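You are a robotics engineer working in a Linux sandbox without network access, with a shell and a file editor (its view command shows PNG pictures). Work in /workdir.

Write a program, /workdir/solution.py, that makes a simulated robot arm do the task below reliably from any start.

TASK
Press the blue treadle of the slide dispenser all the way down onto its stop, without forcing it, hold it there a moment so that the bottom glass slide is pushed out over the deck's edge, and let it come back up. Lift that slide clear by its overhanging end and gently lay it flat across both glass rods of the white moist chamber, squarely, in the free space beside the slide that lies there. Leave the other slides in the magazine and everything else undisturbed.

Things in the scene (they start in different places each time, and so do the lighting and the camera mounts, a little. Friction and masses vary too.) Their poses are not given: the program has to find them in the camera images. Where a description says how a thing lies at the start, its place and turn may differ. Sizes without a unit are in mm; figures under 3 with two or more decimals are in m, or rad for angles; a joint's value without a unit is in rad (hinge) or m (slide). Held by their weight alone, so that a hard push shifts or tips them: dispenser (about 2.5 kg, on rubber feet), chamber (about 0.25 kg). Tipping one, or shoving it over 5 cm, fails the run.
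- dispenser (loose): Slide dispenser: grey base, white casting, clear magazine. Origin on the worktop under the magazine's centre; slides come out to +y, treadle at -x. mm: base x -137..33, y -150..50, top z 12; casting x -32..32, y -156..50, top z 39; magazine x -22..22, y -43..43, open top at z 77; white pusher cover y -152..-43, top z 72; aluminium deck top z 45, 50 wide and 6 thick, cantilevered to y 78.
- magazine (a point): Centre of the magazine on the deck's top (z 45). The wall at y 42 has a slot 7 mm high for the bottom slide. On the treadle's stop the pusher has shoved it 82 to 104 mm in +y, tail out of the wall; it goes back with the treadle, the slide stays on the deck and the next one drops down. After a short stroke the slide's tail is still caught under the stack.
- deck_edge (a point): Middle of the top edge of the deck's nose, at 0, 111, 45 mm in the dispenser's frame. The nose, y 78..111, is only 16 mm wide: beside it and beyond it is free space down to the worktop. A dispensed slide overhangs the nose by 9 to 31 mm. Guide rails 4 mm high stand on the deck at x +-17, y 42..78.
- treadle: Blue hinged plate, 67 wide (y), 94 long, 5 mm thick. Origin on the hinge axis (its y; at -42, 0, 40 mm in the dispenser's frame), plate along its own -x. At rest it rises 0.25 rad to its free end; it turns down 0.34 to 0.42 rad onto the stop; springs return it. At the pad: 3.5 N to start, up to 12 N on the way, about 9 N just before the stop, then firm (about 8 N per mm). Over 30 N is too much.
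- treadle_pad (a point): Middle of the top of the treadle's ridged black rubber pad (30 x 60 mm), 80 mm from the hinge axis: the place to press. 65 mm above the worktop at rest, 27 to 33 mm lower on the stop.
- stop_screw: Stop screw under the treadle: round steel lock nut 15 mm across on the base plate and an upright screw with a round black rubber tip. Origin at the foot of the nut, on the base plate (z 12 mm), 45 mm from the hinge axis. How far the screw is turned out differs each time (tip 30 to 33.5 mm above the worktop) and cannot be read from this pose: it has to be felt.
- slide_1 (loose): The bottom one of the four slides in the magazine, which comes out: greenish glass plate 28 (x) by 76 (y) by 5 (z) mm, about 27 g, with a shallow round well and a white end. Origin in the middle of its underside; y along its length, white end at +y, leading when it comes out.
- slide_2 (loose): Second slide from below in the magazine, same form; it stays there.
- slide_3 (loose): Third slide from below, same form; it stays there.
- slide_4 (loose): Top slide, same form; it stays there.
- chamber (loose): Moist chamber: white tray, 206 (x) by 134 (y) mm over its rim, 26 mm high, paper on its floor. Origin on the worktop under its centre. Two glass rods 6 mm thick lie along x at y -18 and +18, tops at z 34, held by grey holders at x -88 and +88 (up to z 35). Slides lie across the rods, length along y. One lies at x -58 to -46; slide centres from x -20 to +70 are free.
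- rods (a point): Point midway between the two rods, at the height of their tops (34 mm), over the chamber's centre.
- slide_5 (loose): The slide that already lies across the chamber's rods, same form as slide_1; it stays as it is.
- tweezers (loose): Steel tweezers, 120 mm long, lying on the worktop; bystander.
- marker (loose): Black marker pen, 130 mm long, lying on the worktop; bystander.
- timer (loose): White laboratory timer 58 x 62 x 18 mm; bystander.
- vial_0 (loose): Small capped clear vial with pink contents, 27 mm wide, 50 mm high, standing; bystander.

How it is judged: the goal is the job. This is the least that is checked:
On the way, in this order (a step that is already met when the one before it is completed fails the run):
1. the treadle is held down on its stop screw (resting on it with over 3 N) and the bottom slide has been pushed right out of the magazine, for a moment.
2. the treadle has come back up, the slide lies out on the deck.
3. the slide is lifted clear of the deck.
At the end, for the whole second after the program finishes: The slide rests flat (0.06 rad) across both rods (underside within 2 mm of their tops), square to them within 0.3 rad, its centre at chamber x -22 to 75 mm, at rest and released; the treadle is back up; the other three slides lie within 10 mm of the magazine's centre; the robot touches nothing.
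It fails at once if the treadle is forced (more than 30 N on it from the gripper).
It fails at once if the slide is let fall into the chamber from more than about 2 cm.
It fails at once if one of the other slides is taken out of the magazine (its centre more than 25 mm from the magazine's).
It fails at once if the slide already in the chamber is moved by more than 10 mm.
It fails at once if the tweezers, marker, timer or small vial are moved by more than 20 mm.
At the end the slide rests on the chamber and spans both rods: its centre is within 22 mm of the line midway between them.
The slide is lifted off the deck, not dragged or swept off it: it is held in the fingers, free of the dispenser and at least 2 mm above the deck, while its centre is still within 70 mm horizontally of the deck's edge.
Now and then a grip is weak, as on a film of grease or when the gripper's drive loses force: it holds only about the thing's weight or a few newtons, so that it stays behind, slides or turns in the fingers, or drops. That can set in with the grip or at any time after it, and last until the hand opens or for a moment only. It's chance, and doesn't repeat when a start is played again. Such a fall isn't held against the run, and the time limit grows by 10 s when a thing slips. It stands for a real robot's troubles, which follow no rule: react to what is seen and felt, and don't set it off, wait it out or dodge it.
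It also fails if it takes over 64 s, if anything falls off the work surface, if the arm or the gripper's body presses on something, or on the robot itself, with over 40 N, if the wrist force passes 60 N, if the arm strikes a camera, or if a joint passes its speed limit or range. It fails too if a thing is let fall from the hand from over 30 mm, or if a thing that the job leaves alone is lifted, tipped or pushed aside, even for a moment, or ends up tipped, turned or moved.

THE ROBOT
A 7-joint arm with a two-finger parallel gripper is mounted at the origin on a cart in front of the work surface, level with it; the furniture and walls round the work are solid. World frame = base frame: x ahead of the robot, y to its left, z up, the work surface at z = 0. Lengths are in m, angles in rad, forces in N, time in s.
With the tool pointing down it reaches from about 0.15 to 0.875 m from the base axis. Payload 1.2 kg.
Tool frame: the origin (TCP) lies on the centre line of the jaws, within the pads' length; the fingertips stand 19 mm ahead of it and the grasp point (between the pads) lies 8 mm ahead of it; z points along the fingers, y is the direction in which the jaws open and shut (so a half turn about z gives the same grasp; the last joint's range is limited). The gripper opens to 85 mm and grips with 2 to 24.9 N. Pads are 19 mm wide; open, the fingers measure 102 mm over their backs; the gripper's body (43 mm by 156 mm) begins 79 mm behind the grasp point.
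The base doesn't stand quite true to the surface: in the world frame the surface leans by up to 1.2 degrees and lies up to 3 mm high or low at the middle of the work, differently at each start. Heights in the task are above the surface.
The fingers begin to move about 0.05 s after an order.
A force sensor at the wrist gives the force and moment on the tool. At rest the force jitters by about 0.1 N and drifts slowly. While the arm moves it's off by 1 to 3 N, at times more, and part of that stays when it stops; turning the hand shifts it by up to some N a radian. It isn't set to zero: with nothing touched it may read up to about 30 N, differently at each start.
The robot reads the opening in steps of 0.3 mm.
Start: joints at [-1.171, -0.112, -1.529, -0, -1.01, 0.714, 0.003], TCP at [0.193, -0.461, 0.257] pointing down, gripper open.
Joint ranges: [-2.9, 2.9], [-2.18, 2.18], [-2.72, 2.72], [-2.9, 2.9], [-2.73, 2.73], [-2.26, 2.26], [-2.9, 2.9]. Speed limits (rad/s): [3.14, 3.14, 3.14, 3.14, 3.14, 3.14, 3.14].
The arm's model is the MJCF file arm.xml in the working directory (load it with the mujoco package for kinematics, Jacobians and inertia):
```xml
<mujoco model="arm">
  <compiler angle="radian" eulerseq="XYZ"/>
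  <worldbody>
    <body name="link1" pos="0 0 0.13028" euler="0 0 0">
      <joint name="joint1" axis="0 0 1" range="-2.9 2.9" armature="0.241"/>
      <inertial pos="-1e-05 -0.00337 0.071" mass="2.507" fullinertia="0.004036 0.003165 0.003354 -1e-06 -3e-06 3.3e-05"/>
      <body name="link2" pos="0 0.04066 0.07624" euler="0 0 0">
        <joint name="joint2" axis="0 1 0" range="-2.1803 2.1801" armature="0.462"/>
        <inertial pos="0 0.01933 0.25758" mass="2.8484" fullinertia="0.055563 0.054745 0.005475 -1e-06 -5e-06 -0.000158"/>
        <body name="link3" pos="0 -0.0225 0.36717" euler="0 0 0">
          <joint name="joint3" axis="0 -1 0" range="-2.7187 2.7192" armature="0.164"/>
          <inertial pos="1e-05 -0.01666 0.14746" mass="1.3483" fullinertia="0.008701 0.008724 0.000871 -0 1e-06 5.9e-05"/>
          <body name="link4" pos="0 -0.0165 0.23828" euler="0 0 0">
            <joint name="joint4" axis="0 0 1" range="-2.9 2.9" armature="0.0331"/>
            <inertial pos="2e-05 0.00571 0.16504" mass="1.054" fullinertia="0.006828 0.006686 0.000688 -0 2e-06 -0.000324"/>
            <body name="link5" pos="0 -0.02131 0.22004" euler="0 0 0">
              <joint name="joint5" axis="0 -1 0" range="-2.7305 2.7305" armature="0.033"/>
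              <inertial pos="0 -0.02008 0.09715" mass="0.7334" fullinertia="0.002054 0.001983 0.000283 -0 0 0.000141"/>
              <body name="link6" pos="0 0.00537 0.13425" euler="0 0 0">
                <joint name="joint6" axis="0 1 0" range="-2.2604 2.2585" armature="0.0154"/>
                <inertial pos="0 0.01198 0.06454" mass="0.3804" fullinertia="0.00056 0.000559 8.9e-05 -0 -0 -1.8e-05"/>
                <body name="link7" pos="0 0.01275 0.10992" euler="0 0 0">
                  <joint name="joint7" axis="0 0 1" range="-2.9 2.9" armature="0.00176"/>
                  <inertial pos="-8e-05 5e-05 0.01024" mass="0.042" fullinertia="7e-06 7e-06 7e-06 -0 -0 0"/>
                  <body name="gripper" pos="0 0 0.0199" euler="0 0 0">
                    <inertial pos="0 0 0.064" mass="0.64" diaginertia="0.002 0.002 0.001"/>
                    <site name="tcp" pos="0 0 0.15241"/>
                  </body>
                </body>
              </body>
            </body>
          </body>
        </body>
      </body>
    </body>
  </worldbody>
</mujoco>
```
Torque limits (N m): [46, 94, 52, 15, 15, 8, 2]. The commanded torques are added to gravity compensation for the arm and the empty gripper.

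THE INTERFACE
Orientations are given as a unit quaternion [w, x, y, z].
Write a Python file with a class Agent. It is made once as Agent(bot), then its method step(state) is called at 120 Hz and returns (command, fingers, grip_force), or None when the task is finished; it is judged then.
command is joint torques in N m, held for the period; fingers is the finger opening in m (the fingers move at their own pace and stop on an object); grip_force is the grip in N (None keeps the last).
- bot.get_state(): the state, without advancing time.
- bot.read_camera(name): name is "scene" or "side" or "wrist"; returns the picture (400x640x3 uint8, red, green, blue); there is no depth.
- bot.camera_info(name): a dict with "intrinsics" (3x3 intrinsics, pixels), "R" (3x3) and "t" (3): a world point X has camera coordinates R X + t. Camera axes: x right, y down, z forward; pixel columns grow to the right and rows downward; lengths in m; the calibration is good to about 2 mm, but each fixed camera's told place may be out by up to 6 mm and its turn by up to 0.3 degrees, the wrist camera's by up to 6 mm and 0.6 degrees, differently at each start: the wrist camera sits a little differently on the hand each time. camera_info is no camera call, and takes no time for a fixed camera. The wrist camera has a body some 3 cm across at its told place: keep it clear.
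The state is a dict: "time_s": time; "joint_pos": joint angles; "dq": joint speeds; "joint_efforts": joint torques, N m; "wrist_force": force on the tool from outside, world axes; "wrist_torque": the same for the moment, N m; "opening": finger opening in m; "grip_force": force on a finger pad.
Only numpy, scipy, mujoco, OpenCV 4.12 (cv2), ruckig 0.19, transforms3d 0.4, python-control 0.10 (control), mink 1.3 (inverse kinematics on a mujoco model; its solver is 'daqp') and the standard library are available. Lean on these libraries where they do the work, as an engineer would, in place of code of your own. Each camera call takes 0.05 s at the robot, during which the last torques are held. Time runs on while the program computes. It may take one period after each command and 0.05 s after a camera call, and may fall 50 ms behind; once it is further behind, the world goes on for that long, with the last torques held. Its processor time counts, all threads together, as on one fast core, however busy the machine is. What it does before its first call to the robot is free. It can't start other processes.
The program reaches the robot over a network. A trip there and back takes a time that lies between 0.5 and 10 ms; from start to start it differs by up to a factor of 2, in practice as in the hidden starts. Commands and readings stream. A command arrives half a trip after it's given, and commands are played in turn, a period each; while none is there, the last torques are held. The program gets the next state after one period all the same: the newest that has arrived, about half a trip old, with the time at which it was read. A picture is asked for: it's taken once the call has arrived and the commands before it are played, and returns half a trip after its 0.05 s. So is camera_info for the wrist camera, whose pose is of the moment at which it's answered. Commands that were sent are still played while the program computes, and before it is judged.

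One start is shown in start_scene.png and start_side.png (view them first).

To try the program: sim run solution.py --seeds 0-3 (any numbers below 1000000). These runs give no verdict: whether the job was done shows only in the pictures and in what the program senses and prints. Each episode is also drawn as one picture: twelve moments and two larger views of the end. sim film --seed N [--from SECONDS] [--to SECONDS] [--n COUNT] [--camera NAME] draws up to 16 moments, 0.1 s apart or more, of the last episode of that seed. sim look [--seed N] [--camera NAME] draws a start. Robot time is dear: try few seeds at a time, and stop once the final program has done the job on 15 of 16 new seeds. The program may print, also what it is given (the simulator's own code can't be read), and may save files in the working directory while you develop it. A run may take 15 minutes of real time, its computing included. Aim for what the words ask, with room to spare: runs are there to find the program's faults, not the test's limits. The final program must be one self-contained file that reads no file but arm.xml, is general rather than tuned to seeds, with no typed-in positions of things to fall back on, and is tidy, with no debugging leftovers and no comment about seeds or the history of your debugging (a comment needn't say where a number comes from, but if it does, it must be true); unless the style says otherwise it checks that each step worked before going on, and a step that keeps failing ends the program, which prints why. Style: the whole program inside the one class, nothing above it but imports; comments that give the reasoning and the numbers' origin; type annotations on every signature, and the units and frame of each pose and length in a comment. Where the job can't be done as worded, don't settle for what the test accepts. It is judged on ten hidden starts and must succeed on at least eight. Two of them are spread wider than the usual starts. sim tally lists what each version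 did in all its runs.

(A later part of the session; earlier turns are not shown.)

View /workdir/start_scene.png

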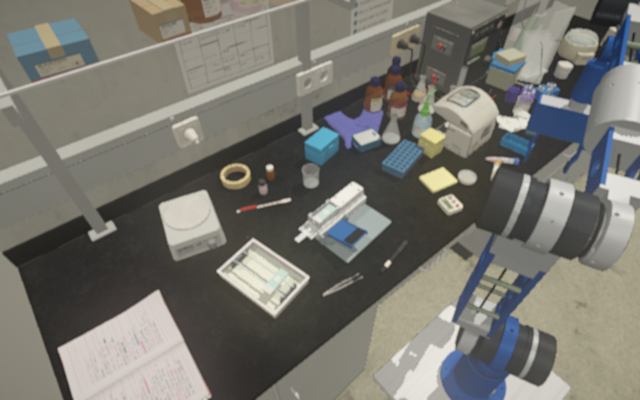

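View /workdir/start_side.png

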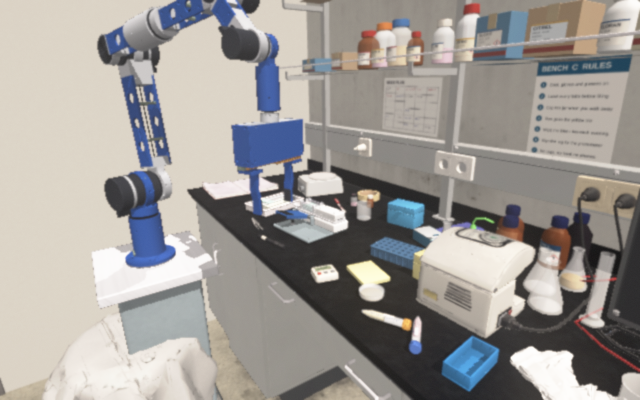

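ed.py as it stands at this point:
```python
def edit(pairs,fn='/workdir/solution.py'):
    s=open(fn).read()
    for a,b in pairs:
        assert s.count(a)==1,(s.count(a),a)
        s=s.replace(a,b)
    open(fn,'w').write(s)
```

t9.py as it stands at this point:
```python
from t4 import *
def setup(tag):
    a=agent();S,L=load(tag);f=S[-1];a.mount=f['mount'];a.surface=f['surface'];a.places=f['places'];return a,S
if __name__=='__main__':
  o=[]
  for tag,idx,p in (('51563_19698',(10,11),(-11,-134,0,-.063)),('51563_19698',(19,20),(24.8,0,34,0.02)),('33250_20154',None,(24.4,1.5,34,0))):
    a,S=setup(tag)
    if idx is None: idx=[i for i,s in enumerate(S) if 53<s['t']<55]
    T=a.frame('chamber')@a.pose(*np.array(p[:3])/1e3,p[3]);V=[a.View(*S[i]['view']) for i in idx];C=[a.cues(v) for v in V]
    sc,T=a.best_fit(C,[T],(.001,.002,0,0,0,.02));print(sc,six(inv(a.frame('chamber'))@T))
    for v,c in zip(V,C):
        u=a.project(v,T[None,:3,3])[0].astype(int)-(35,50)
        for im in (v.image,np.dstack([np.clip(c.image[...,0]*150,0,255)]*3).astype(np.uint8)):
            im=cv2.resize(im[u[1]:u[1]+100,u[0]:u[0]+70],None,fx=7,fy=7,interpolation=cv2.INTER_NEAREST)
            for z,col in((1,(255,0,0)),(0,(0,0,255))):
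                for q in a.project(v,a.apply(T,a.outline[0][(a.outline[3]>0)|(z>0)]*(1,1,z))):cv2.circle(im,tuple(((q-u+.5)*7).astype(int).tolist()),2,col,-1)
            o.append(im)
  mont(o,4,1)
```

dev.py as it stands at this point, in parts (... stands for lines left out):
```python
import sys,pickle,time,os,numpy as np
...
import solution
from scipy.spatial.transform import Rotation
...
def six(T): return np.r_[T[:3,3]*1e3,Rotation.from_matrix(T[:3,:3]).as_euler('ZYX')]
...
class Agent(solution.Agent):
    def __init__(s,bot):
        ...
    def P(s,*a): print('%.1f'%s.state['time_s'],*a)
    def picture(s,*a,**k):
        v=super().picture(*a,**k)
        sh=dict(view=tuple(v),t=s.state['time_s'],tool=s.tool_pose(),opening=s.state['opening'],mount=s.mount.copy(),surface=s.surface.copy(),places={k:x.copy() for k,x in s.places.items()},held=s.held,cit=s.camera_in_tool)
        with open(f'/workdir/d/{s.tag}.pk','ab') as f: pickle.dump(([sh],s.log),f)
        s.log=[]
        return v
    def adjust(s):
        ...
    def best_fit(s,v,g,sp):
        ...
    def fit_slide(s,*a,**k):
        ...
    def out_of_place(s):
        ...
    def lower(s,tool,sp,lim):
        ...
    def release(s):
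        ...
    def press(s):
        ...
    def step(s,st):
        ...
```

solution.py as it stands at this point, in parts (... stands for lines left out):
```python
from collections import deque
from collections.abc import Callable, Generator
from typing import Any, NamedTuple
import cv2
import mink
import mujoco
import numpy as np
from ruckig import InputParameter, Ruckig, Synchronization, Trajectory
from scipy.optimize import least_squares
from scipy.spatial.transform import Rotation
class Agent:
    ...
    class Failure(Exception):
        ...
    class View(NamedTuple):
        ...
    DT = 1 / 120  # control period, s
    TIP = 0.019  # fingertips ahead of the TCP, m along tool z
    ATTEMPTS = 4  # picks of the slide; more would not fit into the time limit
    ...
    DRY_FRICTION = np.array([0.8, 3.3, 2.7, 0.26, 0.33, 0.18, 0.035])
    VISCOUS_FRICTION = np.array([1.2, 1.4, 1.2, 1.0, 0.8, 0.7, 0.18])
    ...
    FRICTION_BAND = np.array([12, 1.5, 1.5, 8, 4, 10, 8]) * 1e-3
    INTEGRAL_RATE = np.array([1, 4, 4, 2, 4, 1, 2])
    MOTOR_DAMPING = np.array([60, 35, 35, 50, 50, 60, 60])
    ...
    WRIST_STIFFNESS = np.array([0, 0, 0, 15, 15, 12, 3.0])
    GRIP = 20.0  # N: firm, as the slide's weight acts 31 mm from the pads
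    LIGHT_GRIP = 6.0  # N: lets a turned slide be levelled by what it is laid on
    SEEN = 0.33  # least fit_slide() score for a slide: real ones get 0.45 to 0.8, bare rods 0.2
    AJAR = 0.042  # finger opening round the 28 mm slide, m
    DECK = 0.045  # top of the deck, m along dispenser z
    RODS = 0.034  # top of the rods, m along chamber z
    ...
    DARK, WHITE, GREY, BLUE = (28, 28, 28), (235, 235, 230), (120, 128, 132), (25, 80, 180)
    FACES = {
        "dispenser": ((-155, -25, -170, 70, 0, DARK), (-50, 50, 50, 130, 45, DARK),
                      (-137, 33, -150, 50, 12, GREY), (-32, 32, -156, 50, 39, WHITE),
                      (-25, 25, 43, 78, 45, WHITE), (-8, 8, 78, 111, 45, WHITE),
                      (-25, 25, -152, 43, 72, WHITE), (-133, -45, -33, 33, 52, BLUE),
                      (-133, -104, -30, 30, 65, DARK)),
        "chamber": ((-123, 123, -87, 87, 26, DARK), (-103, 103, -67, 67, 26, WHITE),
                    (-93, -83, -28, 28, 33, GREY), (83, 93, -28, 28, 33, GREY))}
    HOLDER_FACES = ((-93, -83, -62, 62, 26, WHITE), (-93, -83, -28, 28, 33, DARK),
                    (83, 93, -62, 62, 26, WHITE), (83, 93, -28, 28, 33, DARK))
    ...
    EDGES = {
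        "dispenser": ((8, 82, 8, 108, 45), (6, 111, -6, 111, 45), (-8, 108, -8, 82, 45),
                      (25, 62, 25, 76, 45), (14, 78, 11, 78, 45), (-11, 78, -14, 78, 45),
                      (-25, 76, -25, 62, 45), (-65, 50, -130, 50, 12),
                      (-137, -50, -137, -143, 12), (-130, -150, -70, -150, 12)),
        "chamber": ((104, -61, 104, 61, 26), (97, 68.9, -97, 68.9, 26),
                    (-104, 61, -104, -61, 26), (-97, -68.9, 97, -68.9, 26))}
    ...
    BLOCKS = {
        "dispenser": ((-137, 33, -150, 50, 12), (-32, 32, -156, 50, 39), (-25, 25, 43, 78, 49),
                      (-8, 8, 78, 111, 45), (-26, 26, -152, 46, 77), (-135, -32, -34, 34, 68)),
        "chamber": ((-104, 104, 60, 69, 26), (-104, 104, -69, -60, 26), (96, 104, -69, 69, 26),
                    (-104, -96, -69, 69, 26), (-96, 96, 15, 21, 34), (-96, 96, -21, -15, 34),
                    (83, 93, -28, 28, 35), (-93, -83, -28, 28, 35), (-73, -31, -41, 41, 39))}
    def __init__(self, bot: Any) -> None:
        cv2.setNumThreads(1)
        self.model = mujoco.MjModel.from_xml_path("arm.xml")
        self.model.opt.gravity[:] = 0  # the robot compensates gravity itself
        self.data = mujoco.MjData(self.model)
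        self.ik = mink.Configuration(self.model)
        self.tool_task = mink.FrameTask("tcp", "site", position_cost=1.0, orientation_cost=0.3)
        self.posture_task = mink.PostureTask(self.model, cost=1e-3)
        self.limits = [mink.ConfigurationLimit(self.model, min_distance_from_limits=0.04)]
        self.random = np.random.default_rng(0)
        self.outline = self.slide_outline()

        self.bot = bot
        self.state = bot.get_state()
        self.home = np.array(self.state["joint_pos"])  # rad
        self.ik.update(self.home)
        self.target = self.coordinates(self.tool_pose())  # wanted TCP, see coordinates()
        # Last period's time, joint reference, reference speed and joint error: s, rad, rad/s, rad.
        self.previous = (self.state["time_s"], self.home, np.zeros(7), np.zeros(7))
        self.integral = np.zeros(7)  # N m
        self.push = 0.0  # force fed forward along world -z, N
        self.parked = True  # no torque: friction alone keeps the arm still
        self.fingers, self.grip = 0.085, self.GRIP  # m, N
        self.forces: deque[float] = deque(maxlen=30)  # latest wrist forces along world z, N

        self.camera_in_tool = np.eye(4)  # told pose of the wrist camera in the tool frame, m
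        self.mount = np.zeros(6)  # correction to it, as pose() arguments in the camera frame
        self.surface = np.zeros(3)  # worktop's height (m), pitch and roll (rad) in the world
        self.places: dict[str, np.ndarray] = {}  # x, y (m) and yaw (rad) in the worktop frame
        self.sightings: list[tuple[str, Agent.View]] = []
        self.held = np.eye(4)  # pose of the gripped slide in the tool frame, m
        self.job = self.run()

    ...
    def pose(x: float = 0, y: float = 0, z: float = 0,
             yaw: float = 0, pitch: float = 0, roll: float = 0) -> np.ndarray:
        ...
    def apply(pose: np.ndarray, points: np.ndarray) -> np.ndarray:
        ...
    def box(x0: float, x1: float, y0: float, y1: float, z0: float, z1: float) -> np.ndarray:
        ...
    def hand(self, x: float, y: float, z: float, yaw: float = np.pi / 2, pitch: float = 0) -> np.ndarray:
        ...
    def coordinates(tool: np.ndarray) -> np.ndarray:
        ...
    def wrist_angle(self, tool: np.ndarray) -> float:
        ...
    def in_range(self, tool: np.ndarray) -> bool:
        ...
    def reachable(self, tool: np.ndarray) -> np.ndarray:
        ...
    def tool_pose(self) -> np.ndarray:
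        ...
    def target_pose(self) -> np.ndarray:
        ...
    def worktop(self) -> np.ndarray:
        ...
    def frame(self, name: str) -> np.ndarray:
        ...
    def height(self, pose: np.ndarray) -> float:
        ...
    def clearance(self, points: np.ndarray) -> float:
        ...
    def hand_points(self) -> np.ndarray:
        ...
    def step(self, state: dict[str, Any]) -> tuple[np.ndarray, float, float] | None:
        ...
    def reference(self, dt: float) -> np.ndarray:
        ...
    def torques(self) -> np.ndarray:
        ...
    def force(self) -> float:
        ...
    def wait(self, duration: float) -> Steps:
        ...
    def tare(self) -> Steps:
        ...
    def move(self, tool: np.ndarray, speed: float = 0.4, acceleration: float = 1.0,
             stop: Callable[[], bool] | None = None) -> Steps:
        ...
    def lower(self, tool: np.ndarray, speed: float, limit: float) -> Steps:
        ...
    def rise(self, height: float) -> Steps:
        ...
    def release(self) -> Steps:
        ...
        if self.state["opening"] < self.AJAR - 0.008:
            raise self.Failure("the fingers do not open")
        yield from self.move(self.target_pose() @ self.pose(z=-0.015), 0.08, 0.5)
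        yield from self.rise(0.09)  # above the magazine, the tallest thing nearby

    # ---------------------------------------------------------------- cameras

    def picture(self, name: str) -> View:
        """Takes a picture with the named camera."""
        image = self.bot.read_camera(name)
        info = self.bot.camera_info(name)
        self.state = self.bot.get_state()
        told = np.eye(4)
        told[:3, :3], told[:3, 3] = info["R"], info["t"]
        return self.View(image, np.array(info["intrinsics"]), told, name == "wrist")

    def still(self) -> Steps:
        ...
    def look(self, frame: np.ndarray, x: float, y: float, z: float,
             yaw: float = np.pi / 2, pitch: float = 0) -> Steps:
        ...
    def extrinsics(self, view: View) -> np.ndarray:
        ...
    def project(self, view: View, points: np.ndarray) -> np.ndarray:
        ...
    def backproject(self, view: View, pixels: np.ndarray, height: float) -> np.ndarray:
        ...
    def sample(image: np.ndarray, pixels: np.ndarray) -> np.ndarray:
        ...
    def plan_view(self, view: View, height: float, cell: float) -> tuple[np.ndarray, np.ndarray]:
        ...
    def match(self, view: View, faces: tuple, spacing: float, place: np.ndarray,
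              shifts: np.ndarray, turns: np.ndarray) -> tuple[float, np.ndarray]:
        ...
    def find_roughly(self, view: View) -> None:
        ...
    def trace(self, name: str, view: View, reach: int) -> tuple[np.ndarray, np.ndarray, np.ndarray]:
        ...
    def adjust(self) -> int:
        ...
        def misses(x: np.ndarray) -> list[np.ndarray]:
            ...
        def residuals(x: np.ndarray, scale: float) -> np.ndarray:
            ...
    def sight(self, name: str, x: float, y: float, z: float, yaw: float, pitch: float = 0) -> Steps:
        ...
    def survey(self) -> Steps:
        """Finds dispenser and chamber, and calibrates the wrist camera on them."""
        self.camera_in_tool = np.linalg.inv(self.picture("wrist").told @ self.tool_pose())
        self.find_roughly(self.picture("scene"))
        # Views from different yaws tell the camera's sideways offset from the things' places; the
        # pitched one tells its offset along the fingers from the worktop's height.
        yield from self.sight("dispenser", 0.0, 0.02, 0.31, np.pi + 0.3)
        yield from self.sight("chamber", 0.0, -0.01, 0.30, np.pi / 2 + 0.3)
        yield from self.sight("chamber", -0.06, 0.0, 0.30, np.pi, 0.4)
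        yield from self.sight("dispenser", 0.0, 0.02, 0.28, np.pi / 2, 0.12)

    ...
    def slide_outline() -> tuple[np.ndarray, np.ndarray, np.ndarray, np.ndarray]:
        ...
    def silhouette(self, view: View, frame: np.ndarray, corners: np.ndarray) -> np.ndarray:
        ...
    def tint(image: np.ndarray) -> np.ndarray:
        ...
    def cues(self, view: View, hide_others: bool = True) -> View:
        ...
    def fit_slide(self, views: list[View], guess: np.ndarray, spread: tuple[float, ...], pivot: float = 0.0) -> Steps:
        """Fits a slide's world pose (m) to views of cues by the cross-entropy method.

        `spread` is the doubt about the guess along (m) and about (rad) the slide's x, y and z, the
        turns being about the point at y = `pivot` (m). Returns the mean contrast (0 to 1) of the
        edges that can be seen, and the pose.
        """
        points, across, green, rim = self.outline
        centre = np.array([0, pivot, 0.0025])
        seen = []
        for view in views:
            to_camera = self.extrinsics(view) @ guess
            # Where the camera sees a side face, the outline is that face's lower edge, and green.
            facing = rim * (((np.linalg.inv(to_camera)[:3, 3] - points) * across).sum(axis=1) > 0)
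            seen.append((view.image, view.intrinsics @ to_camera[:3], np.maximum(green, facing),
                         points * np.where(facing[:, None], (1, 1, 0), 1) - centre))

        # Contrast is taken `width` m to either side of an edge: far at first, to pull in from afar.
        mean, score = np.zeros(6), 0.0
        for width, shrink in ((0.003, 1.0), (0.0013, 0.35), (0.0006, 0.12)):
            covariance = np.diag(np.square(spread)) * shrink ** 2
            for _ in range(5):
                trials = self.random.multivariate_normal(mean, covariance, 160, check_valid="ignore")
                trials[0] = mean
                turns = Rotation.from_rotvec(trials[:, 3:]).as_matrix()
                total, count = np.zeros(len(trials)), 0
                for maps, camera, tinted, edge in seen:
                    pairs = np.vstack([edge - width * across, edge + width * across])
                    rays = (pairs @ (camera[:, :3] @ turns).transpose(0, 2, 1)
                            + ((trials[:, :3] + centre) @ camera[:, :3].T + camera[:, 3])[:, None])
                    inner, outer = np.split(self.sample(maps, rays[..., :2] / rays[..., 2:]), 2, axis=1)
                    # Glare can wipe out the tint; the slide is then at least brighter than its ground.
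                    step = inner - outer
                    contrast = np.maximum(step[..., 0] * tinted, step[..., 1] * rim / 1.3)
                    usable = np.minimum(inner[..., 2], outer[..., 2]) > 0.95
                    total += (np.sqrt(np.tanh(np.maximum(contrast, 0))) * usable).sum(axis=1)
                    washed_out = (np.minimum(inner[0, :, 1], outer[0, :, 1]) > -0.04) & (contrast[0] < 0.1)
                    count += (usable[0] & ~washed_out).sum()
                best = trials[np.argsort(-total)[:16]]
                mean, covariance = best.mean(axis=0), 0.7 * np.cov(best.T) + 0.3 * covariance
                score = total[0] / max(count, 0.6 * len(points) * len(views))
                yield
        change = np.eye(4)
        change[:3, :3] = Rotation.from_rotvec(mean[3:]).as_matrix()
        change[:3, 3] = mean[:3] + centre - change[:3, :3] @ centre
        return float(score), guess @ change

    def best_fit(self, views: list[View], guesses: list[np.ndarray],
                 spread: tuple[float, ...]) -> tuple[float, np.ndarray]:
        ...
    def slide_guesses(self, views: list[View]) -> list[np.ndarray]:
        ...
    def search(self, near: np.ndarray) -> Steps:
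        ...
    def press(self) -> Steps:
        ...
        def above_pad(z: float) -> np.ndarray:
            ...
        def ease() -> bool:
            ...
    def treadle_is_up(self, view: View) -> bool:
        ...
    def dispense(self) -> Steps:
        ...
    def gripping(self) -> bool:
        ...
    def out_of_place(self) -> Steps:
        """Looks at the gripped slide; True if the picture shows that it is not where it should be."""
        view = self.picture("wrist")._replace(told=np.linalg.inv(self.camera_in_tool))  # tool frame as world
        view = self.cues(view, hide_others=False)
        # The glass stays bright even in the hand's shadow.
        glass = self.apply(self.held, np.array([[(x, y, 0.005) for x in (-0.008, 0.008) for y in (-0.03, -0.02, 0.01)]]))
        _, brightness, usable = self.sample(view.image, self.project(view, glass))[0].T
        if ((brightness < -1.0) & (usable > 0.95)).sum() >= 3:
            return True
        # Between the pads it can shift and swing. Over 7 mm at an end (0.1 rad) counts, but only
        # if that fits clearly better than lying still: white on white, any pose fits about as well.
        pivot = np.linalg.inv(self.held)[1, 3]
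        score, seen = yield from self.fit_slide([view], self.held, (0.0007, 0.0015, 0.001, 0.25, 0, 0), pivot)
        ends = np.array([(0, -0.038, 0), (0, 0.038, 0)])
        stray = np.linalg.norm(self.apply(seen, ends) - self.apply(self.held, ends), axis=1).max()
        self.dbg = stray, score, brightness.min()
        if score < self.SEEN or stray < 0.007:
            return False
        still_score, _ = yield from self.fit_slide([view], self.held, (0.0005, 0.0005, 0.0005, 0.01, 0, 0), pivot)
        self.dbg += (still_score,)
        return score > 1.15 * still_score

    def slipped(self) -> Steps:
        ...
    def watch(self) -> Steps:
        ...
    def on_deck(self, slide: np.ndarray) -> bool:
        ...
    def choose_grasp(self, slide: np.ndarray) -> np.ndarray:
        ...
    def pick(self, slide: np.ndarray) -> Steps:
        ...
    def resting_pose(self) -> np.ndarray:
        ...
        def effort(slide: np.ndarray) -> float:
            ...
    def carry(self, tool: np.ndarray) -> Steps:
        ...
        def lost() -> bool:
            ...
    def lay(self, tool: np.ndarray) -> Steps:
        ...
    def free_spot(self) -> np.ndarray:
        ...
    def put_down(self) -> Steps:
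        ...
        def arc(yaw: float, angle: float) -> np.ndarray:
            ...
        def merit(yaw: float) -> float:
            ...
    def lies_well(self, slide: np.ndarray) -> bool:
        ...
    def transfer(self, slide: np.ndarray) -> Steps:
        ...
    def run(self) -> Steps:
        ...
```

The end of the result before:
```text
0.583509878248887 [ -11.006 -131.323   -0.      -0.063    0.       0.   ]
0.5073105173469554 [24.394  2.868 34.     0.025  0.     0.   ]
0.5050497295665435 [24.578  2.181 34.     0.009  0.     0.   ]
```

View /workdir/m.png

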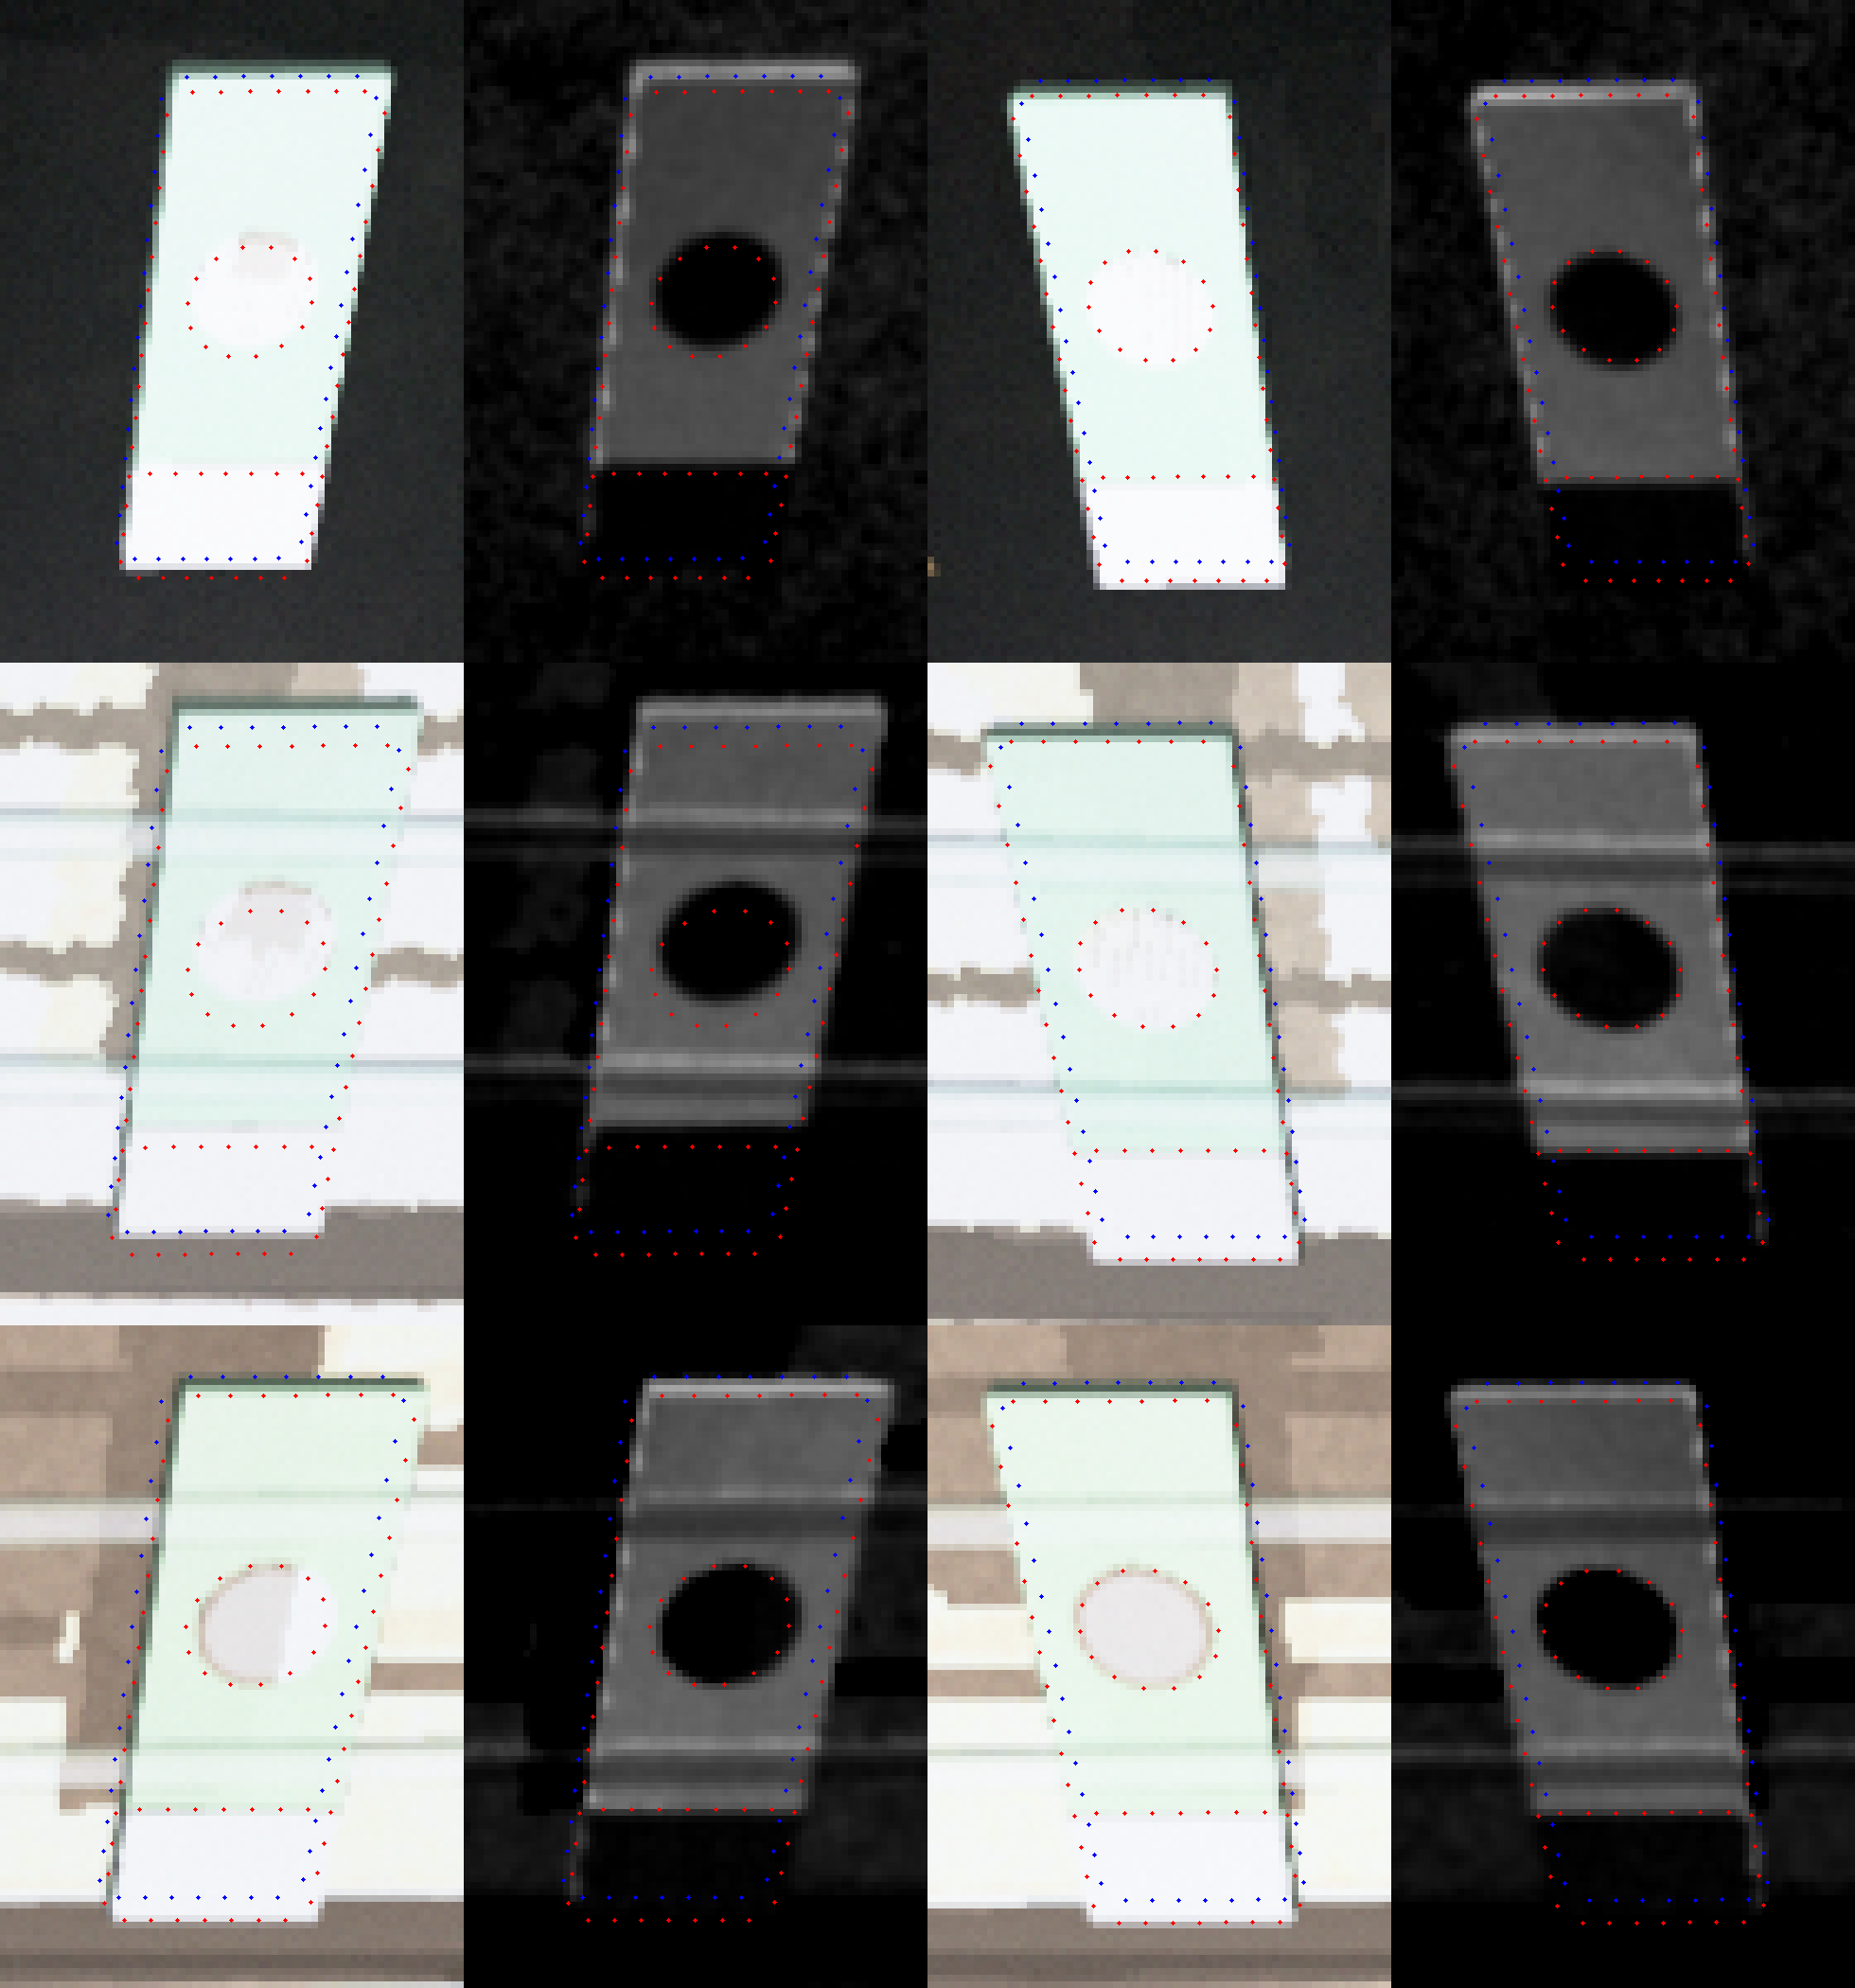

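```bash
cd /workdir; cat > t10.py <<'E'
from t9 import *
import matplotlib.pyplot as P
f,A=P.subplots(4,6,figsize=(22,13));A=iter(A.ravel())
for tag,idx in (('51563_19698',(2,3,4,5,6,10,11,19,20,21,22,23)),('33250_20154',None)):
    S,L=load(tag)
    if idx is None: idx=[2,3,4,5,6]+[i for i,s in enumerate(S) if s['opening']>.08 and i>6][:7]
    for i in idx:
        t=S[i]['t'];k=(L[:,0]>t-.6)&(L[:,0]<t+.1);j=np.argmin(abs(L[:,0]-t-.001));x=next(A)
        x.plot(L[k,0]-t,(L[k,8:15]-L[j,8:15])*1e3,'.-');x.set_ylim(-8,8);x.set_title(f'{tag} {i}');x.grid()
x.legend(list('1234567'));P.tight_layout();P.savefig('g.png')
E
python t10.py
```

View /workdir/g.png

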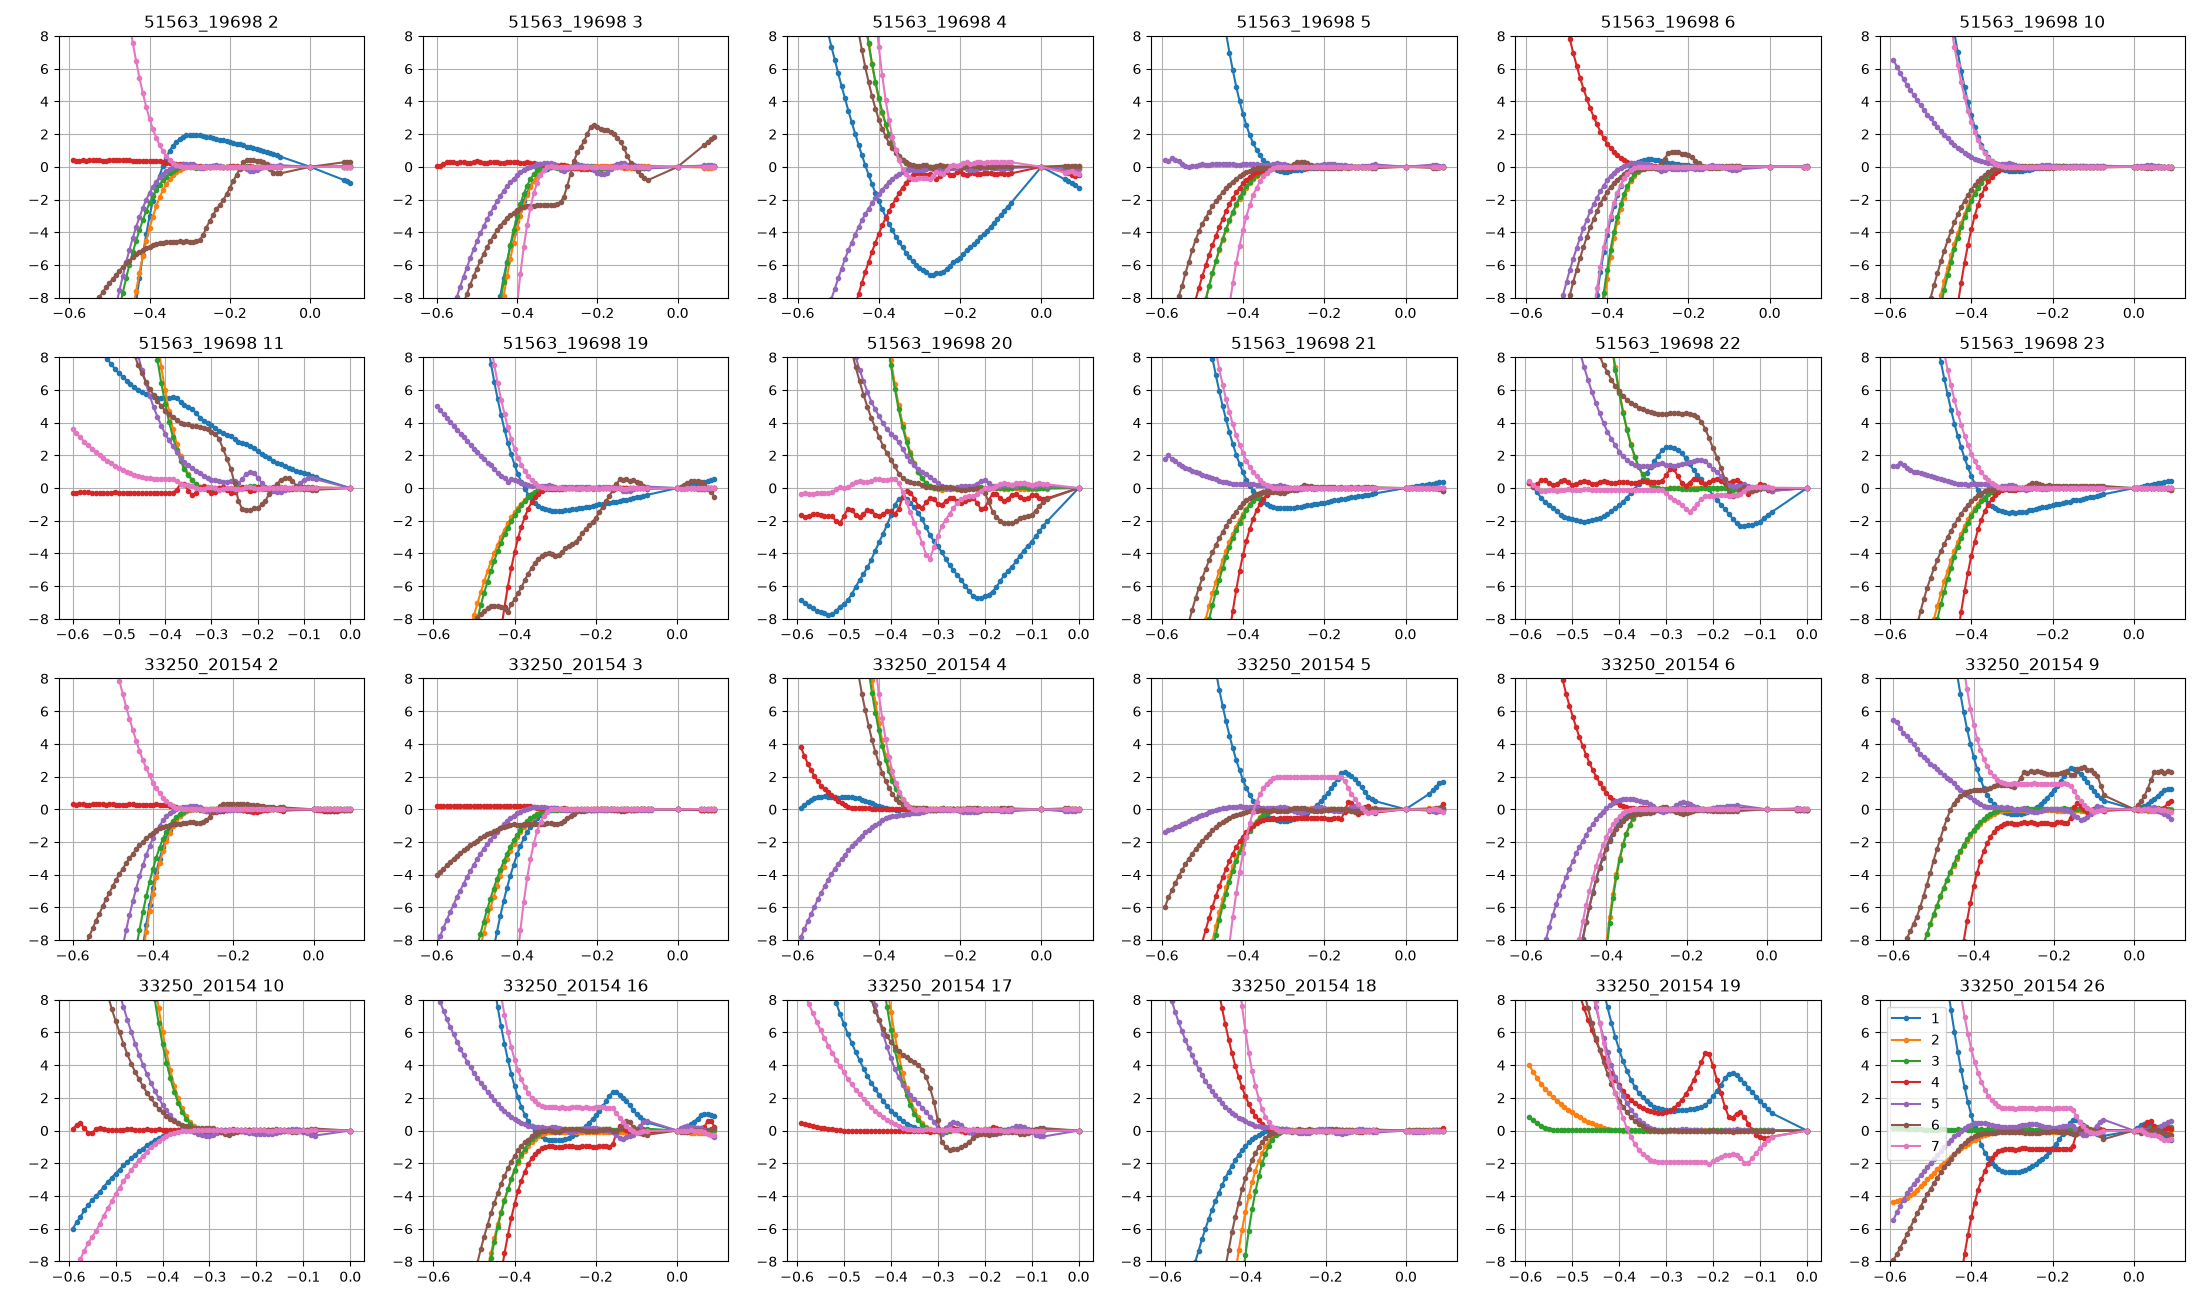

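```bash
cd /workdir; python - <<'E'
from ed import edit
s=open('solution.py').read()
def seg(a,b): i=s.index(a); return s[i:s.index(b,i)]
edit([
(seg("    def picture(","    def look("),'''    def calibration(self, name: str) -> tuple[np.ndarray, np.ndarray]:
        """A camera's told intrinsics (pixels) and the told pose of the world in its frame (m)."""
        info = self.bot.camera_info(name)
        told = np.eye(4)
        told[:3, :3], told[:3, 3] = info["R"], info["t"]
        return np.array(info["intrinsics"]), told

    def picture(self) -> View:
        """Takes a wrist picture."""
        # The pose comes from the joints as the call begins; by its end joint 1 can have drifted
        # through its play by a millimetre at the hand.
        told = np.linalg.inv(self.tool_pose() @ self.camera_in_tool)
        image = self.bot.read_camera("wrist")
        self.state = self.bot.get_state()
        return self.View(image, self.intrinsics, told, True)

    def still(self) -> Steps:
        """Lets the arm settle, returns a wrist view and leaves the arm parked for computing."""
        yield from self.wait(0.15)
        self.parked = True
        yield
        return self.picture()

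'''),
("        self.state = bot.get_state()\n","        self.intrinsics, told = self.calibration(\"wrist\")\n        self.state = bot.get_state()\n"),
("self.camera_in_tool = np.eye(4)  # told pose of the wrist camera in the tool frame, m","self.camera_in_tool = np.linalg.inv(told @ self.tool_pose())  # as told, m"),
('''        self.camera_in_tool = np.linalg.inv(self.picture("wrist").told @ self.tool_pose())
        self.find_roughly(self.picture("scene"))
''','''        self.find_roughly(self.View(self.bot.read_camera("scene"), *self.calibration("scene"), False))
'''),
('self.picture("wrist")._replace','self.picture()._replace'),
(seg("            # Where the camera sees a side face","\n        # Contrast is taken"),'''            # A side face that shows is green and darker than the top. Its upper edge is then a
            # step in brightness only, and its lower edge a step in tint only.
            facing = (rim > 0) & (((np.linalg.inv(to_camera)[:3, 3] - points) * across).sum(axis=1) > 0)
            extra = np.ones(facing.sum())
            seen.append((view.image, view.intrinsics @ to_camera[:3],
                         np.vstack([points, points[facing] * (1, 1, 0)]) - centre, np.vstack([across, across[facing]]),
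                         np.r_[green * ~facing, extra], np.r_[rim, 0 * extra]))
'''),
("for maps, camera, tinted, edge in seen:","for maps, camera, edge, outward, tinted, brighter in seen:"),
("[edge - width * across, edge + width * across]","[edge - width * outward, edge + width * outward]"),
("step[..., 1] * rim / 1.3","step[..., 1] * brighter"),
])
edit([("    def picture(s,*a,**k):\n        v=super().picture(*a,**k)\n","    def find_roughly(s,v):\n        s.save(v);s.save(v);super().find_roughly(v)\n    def picture(s):\n        return s.save(super().picture())\n    def save(s,v):\n")],'dev.py')
E
cat > t11.py <<'E'
from t9 import *
def retold(a,S,L,i,lag,cit):
    t=S[i]['t'];k=np.where(L[:,0]<t-.03)[0][-1]
    a.state=dict(joint_pos=L[k,8:15]+(L[k,8:15]-L[k-2,8:15])*60*lag)
    return a.View(*S[i]['view'])._replace(told=inv(a.tool_pose()@cit))
for tag in ('51563_19698','33250_20154'):
  for lag in (-.03,0,.02):
    a,S=setup(tag);_,L=load(tag);cit=S[6]['cit']
    a.sightings=[(n,retold(a,S,L,i,lag,cit)) for i,n in zip((2,3,4,5),('dispenser','chamber','chamber','dispenser'))]
    a.adjust();a.adjust()
    r=np.concatenate([((px-a.project(v,a.apply(a.frame(n),P)))*nn).sum(1) for n,v in a.sightings for P,px,nn in [a.trace(n,v,3)]])
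    print(lag,a.mount*1e3,a.surface*1e3,'mad %.3f'%np.mean(np.minimum(abs(r-np.median(r)),1)))
    if lag: continue
    idx=[i for i,s in enumerate(S) if s['opening']>.08 and i>6]
    for i in idx[::2]:
        V=[a.cues(retold(a,S,L,j,lag,cit)) for j in (i,i+1)];G=a.slide_guesses(V)
        for sg in (1,-1):
            sc,T=a.best_fit(V,[g for g in G if g[1,1]*sg>0],(0.004, 0.005, 0.006, 0.25, 0.1, 0.08));sc,T=a.best_fit(V,[T]*3,(0.001, 0.002, 0.003, 0.1, 0.1, 0.03));print('   ',i,len(G),'%.2f'%sc,six(inv(a.frame('chamber'))@T))
E
OMP_NUM_THREADS=1 python t11.py
```

```text
-0.03 [  1.004  -1.02    7.709 -17.114  -1.42   -0.201] [ 9.719 10.171 -4.7  ] mad 0.132
0 [ 0.99  -0.896  6.8   -9.804 -2.876 -0.292] [ 8.464  9.445 -4.844] mad 0.134
    10 12 0.65 [  -7.662 -133.309    1.447   -0.058    0.015    0.018]
    10 12 0.71 [  -7.618 -133.464    1.63     3.082   -0.008   -0.018]
    19 20 0.55 [25.216 -1.387 36.738  0.024  0.003 -0.005]
    19 20 0.56 [25.193 -1.538 36.802 -3.117 -0.008  0.005]
    21 17 0.54 [25.079 -0.8   35.985  0.023  0.005  0.005]
    21 17 0.49 [ 25.681 -20.183  35.795  -3.112  -0.001  -0.042]
    23 18 0.54 [25.114 -0.853 36.103  0.024  0.     0.006]
    23 18 0.49 [ 25.682 -20.271  36.28   -3.116   0.016  -0.041]
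0.02 [ 0.969 -0.825  6.185 -5.168 -3.766 -0.391] [ 7.534  8.808 -4.952] mad 0.136
-0.03 [ 3.037 -2.739  3.399  8.571 -5.12   2.651] [-0.082  0.868 15.238] mad 0.117
0 [ 2.967 -2.716  3.679  3.614 -4.534  3.427] [ 0.919  2.195 14.868] mad 0.115
    9 20 0.70 [ 105.568 -118.318   47.288   -0.112   -0.003    0.004]
    9 20 0.72 [ 105.564 -118.218   47.252    3.028   -0.003   -0.007]
    16 14 0.22 [ 113.621 -118.795   37.705   -0.32    -0.248   -1.053]
    16 14 0.32 [  94.053 -145.635   43.39     2.94     0.188    0.271]
    18 68 0.55 [ 34.465 -50.232  28.231   0.313  -0.042   0.215]
    18 68 0.49 [ 31.499 -54.563  19.847  -2.646   0.006   0.132]
    26 37 0.59 [24.486  0.836 36.106  0.006  0.007  0.003]
    26 37 0.48 [ 24.561 -15.565  36.347  -3.137  -0.007   0.074]
0.02 [ 2.881 -2.743  3.834  0.328 -3.998  3.783] [ 1.472  2.93  14.691] mad 0.114
```

```bash
cd /workdir; python - <<'E'
from t9 import *
a,S=setup('33250_20154');o=[]
for i in (7,8,15,16,17,18,19,20,24):o.append(S[i]['view'][0])
for i in (16,17,18):o.append(np.dstack([np.clip(a.cues(a.View(*S[i]['view'])).image[...,0]*200,0,255)]*3).astype(np.uint8))
mont(o,3,1)
E
```

View /workdir/m.png

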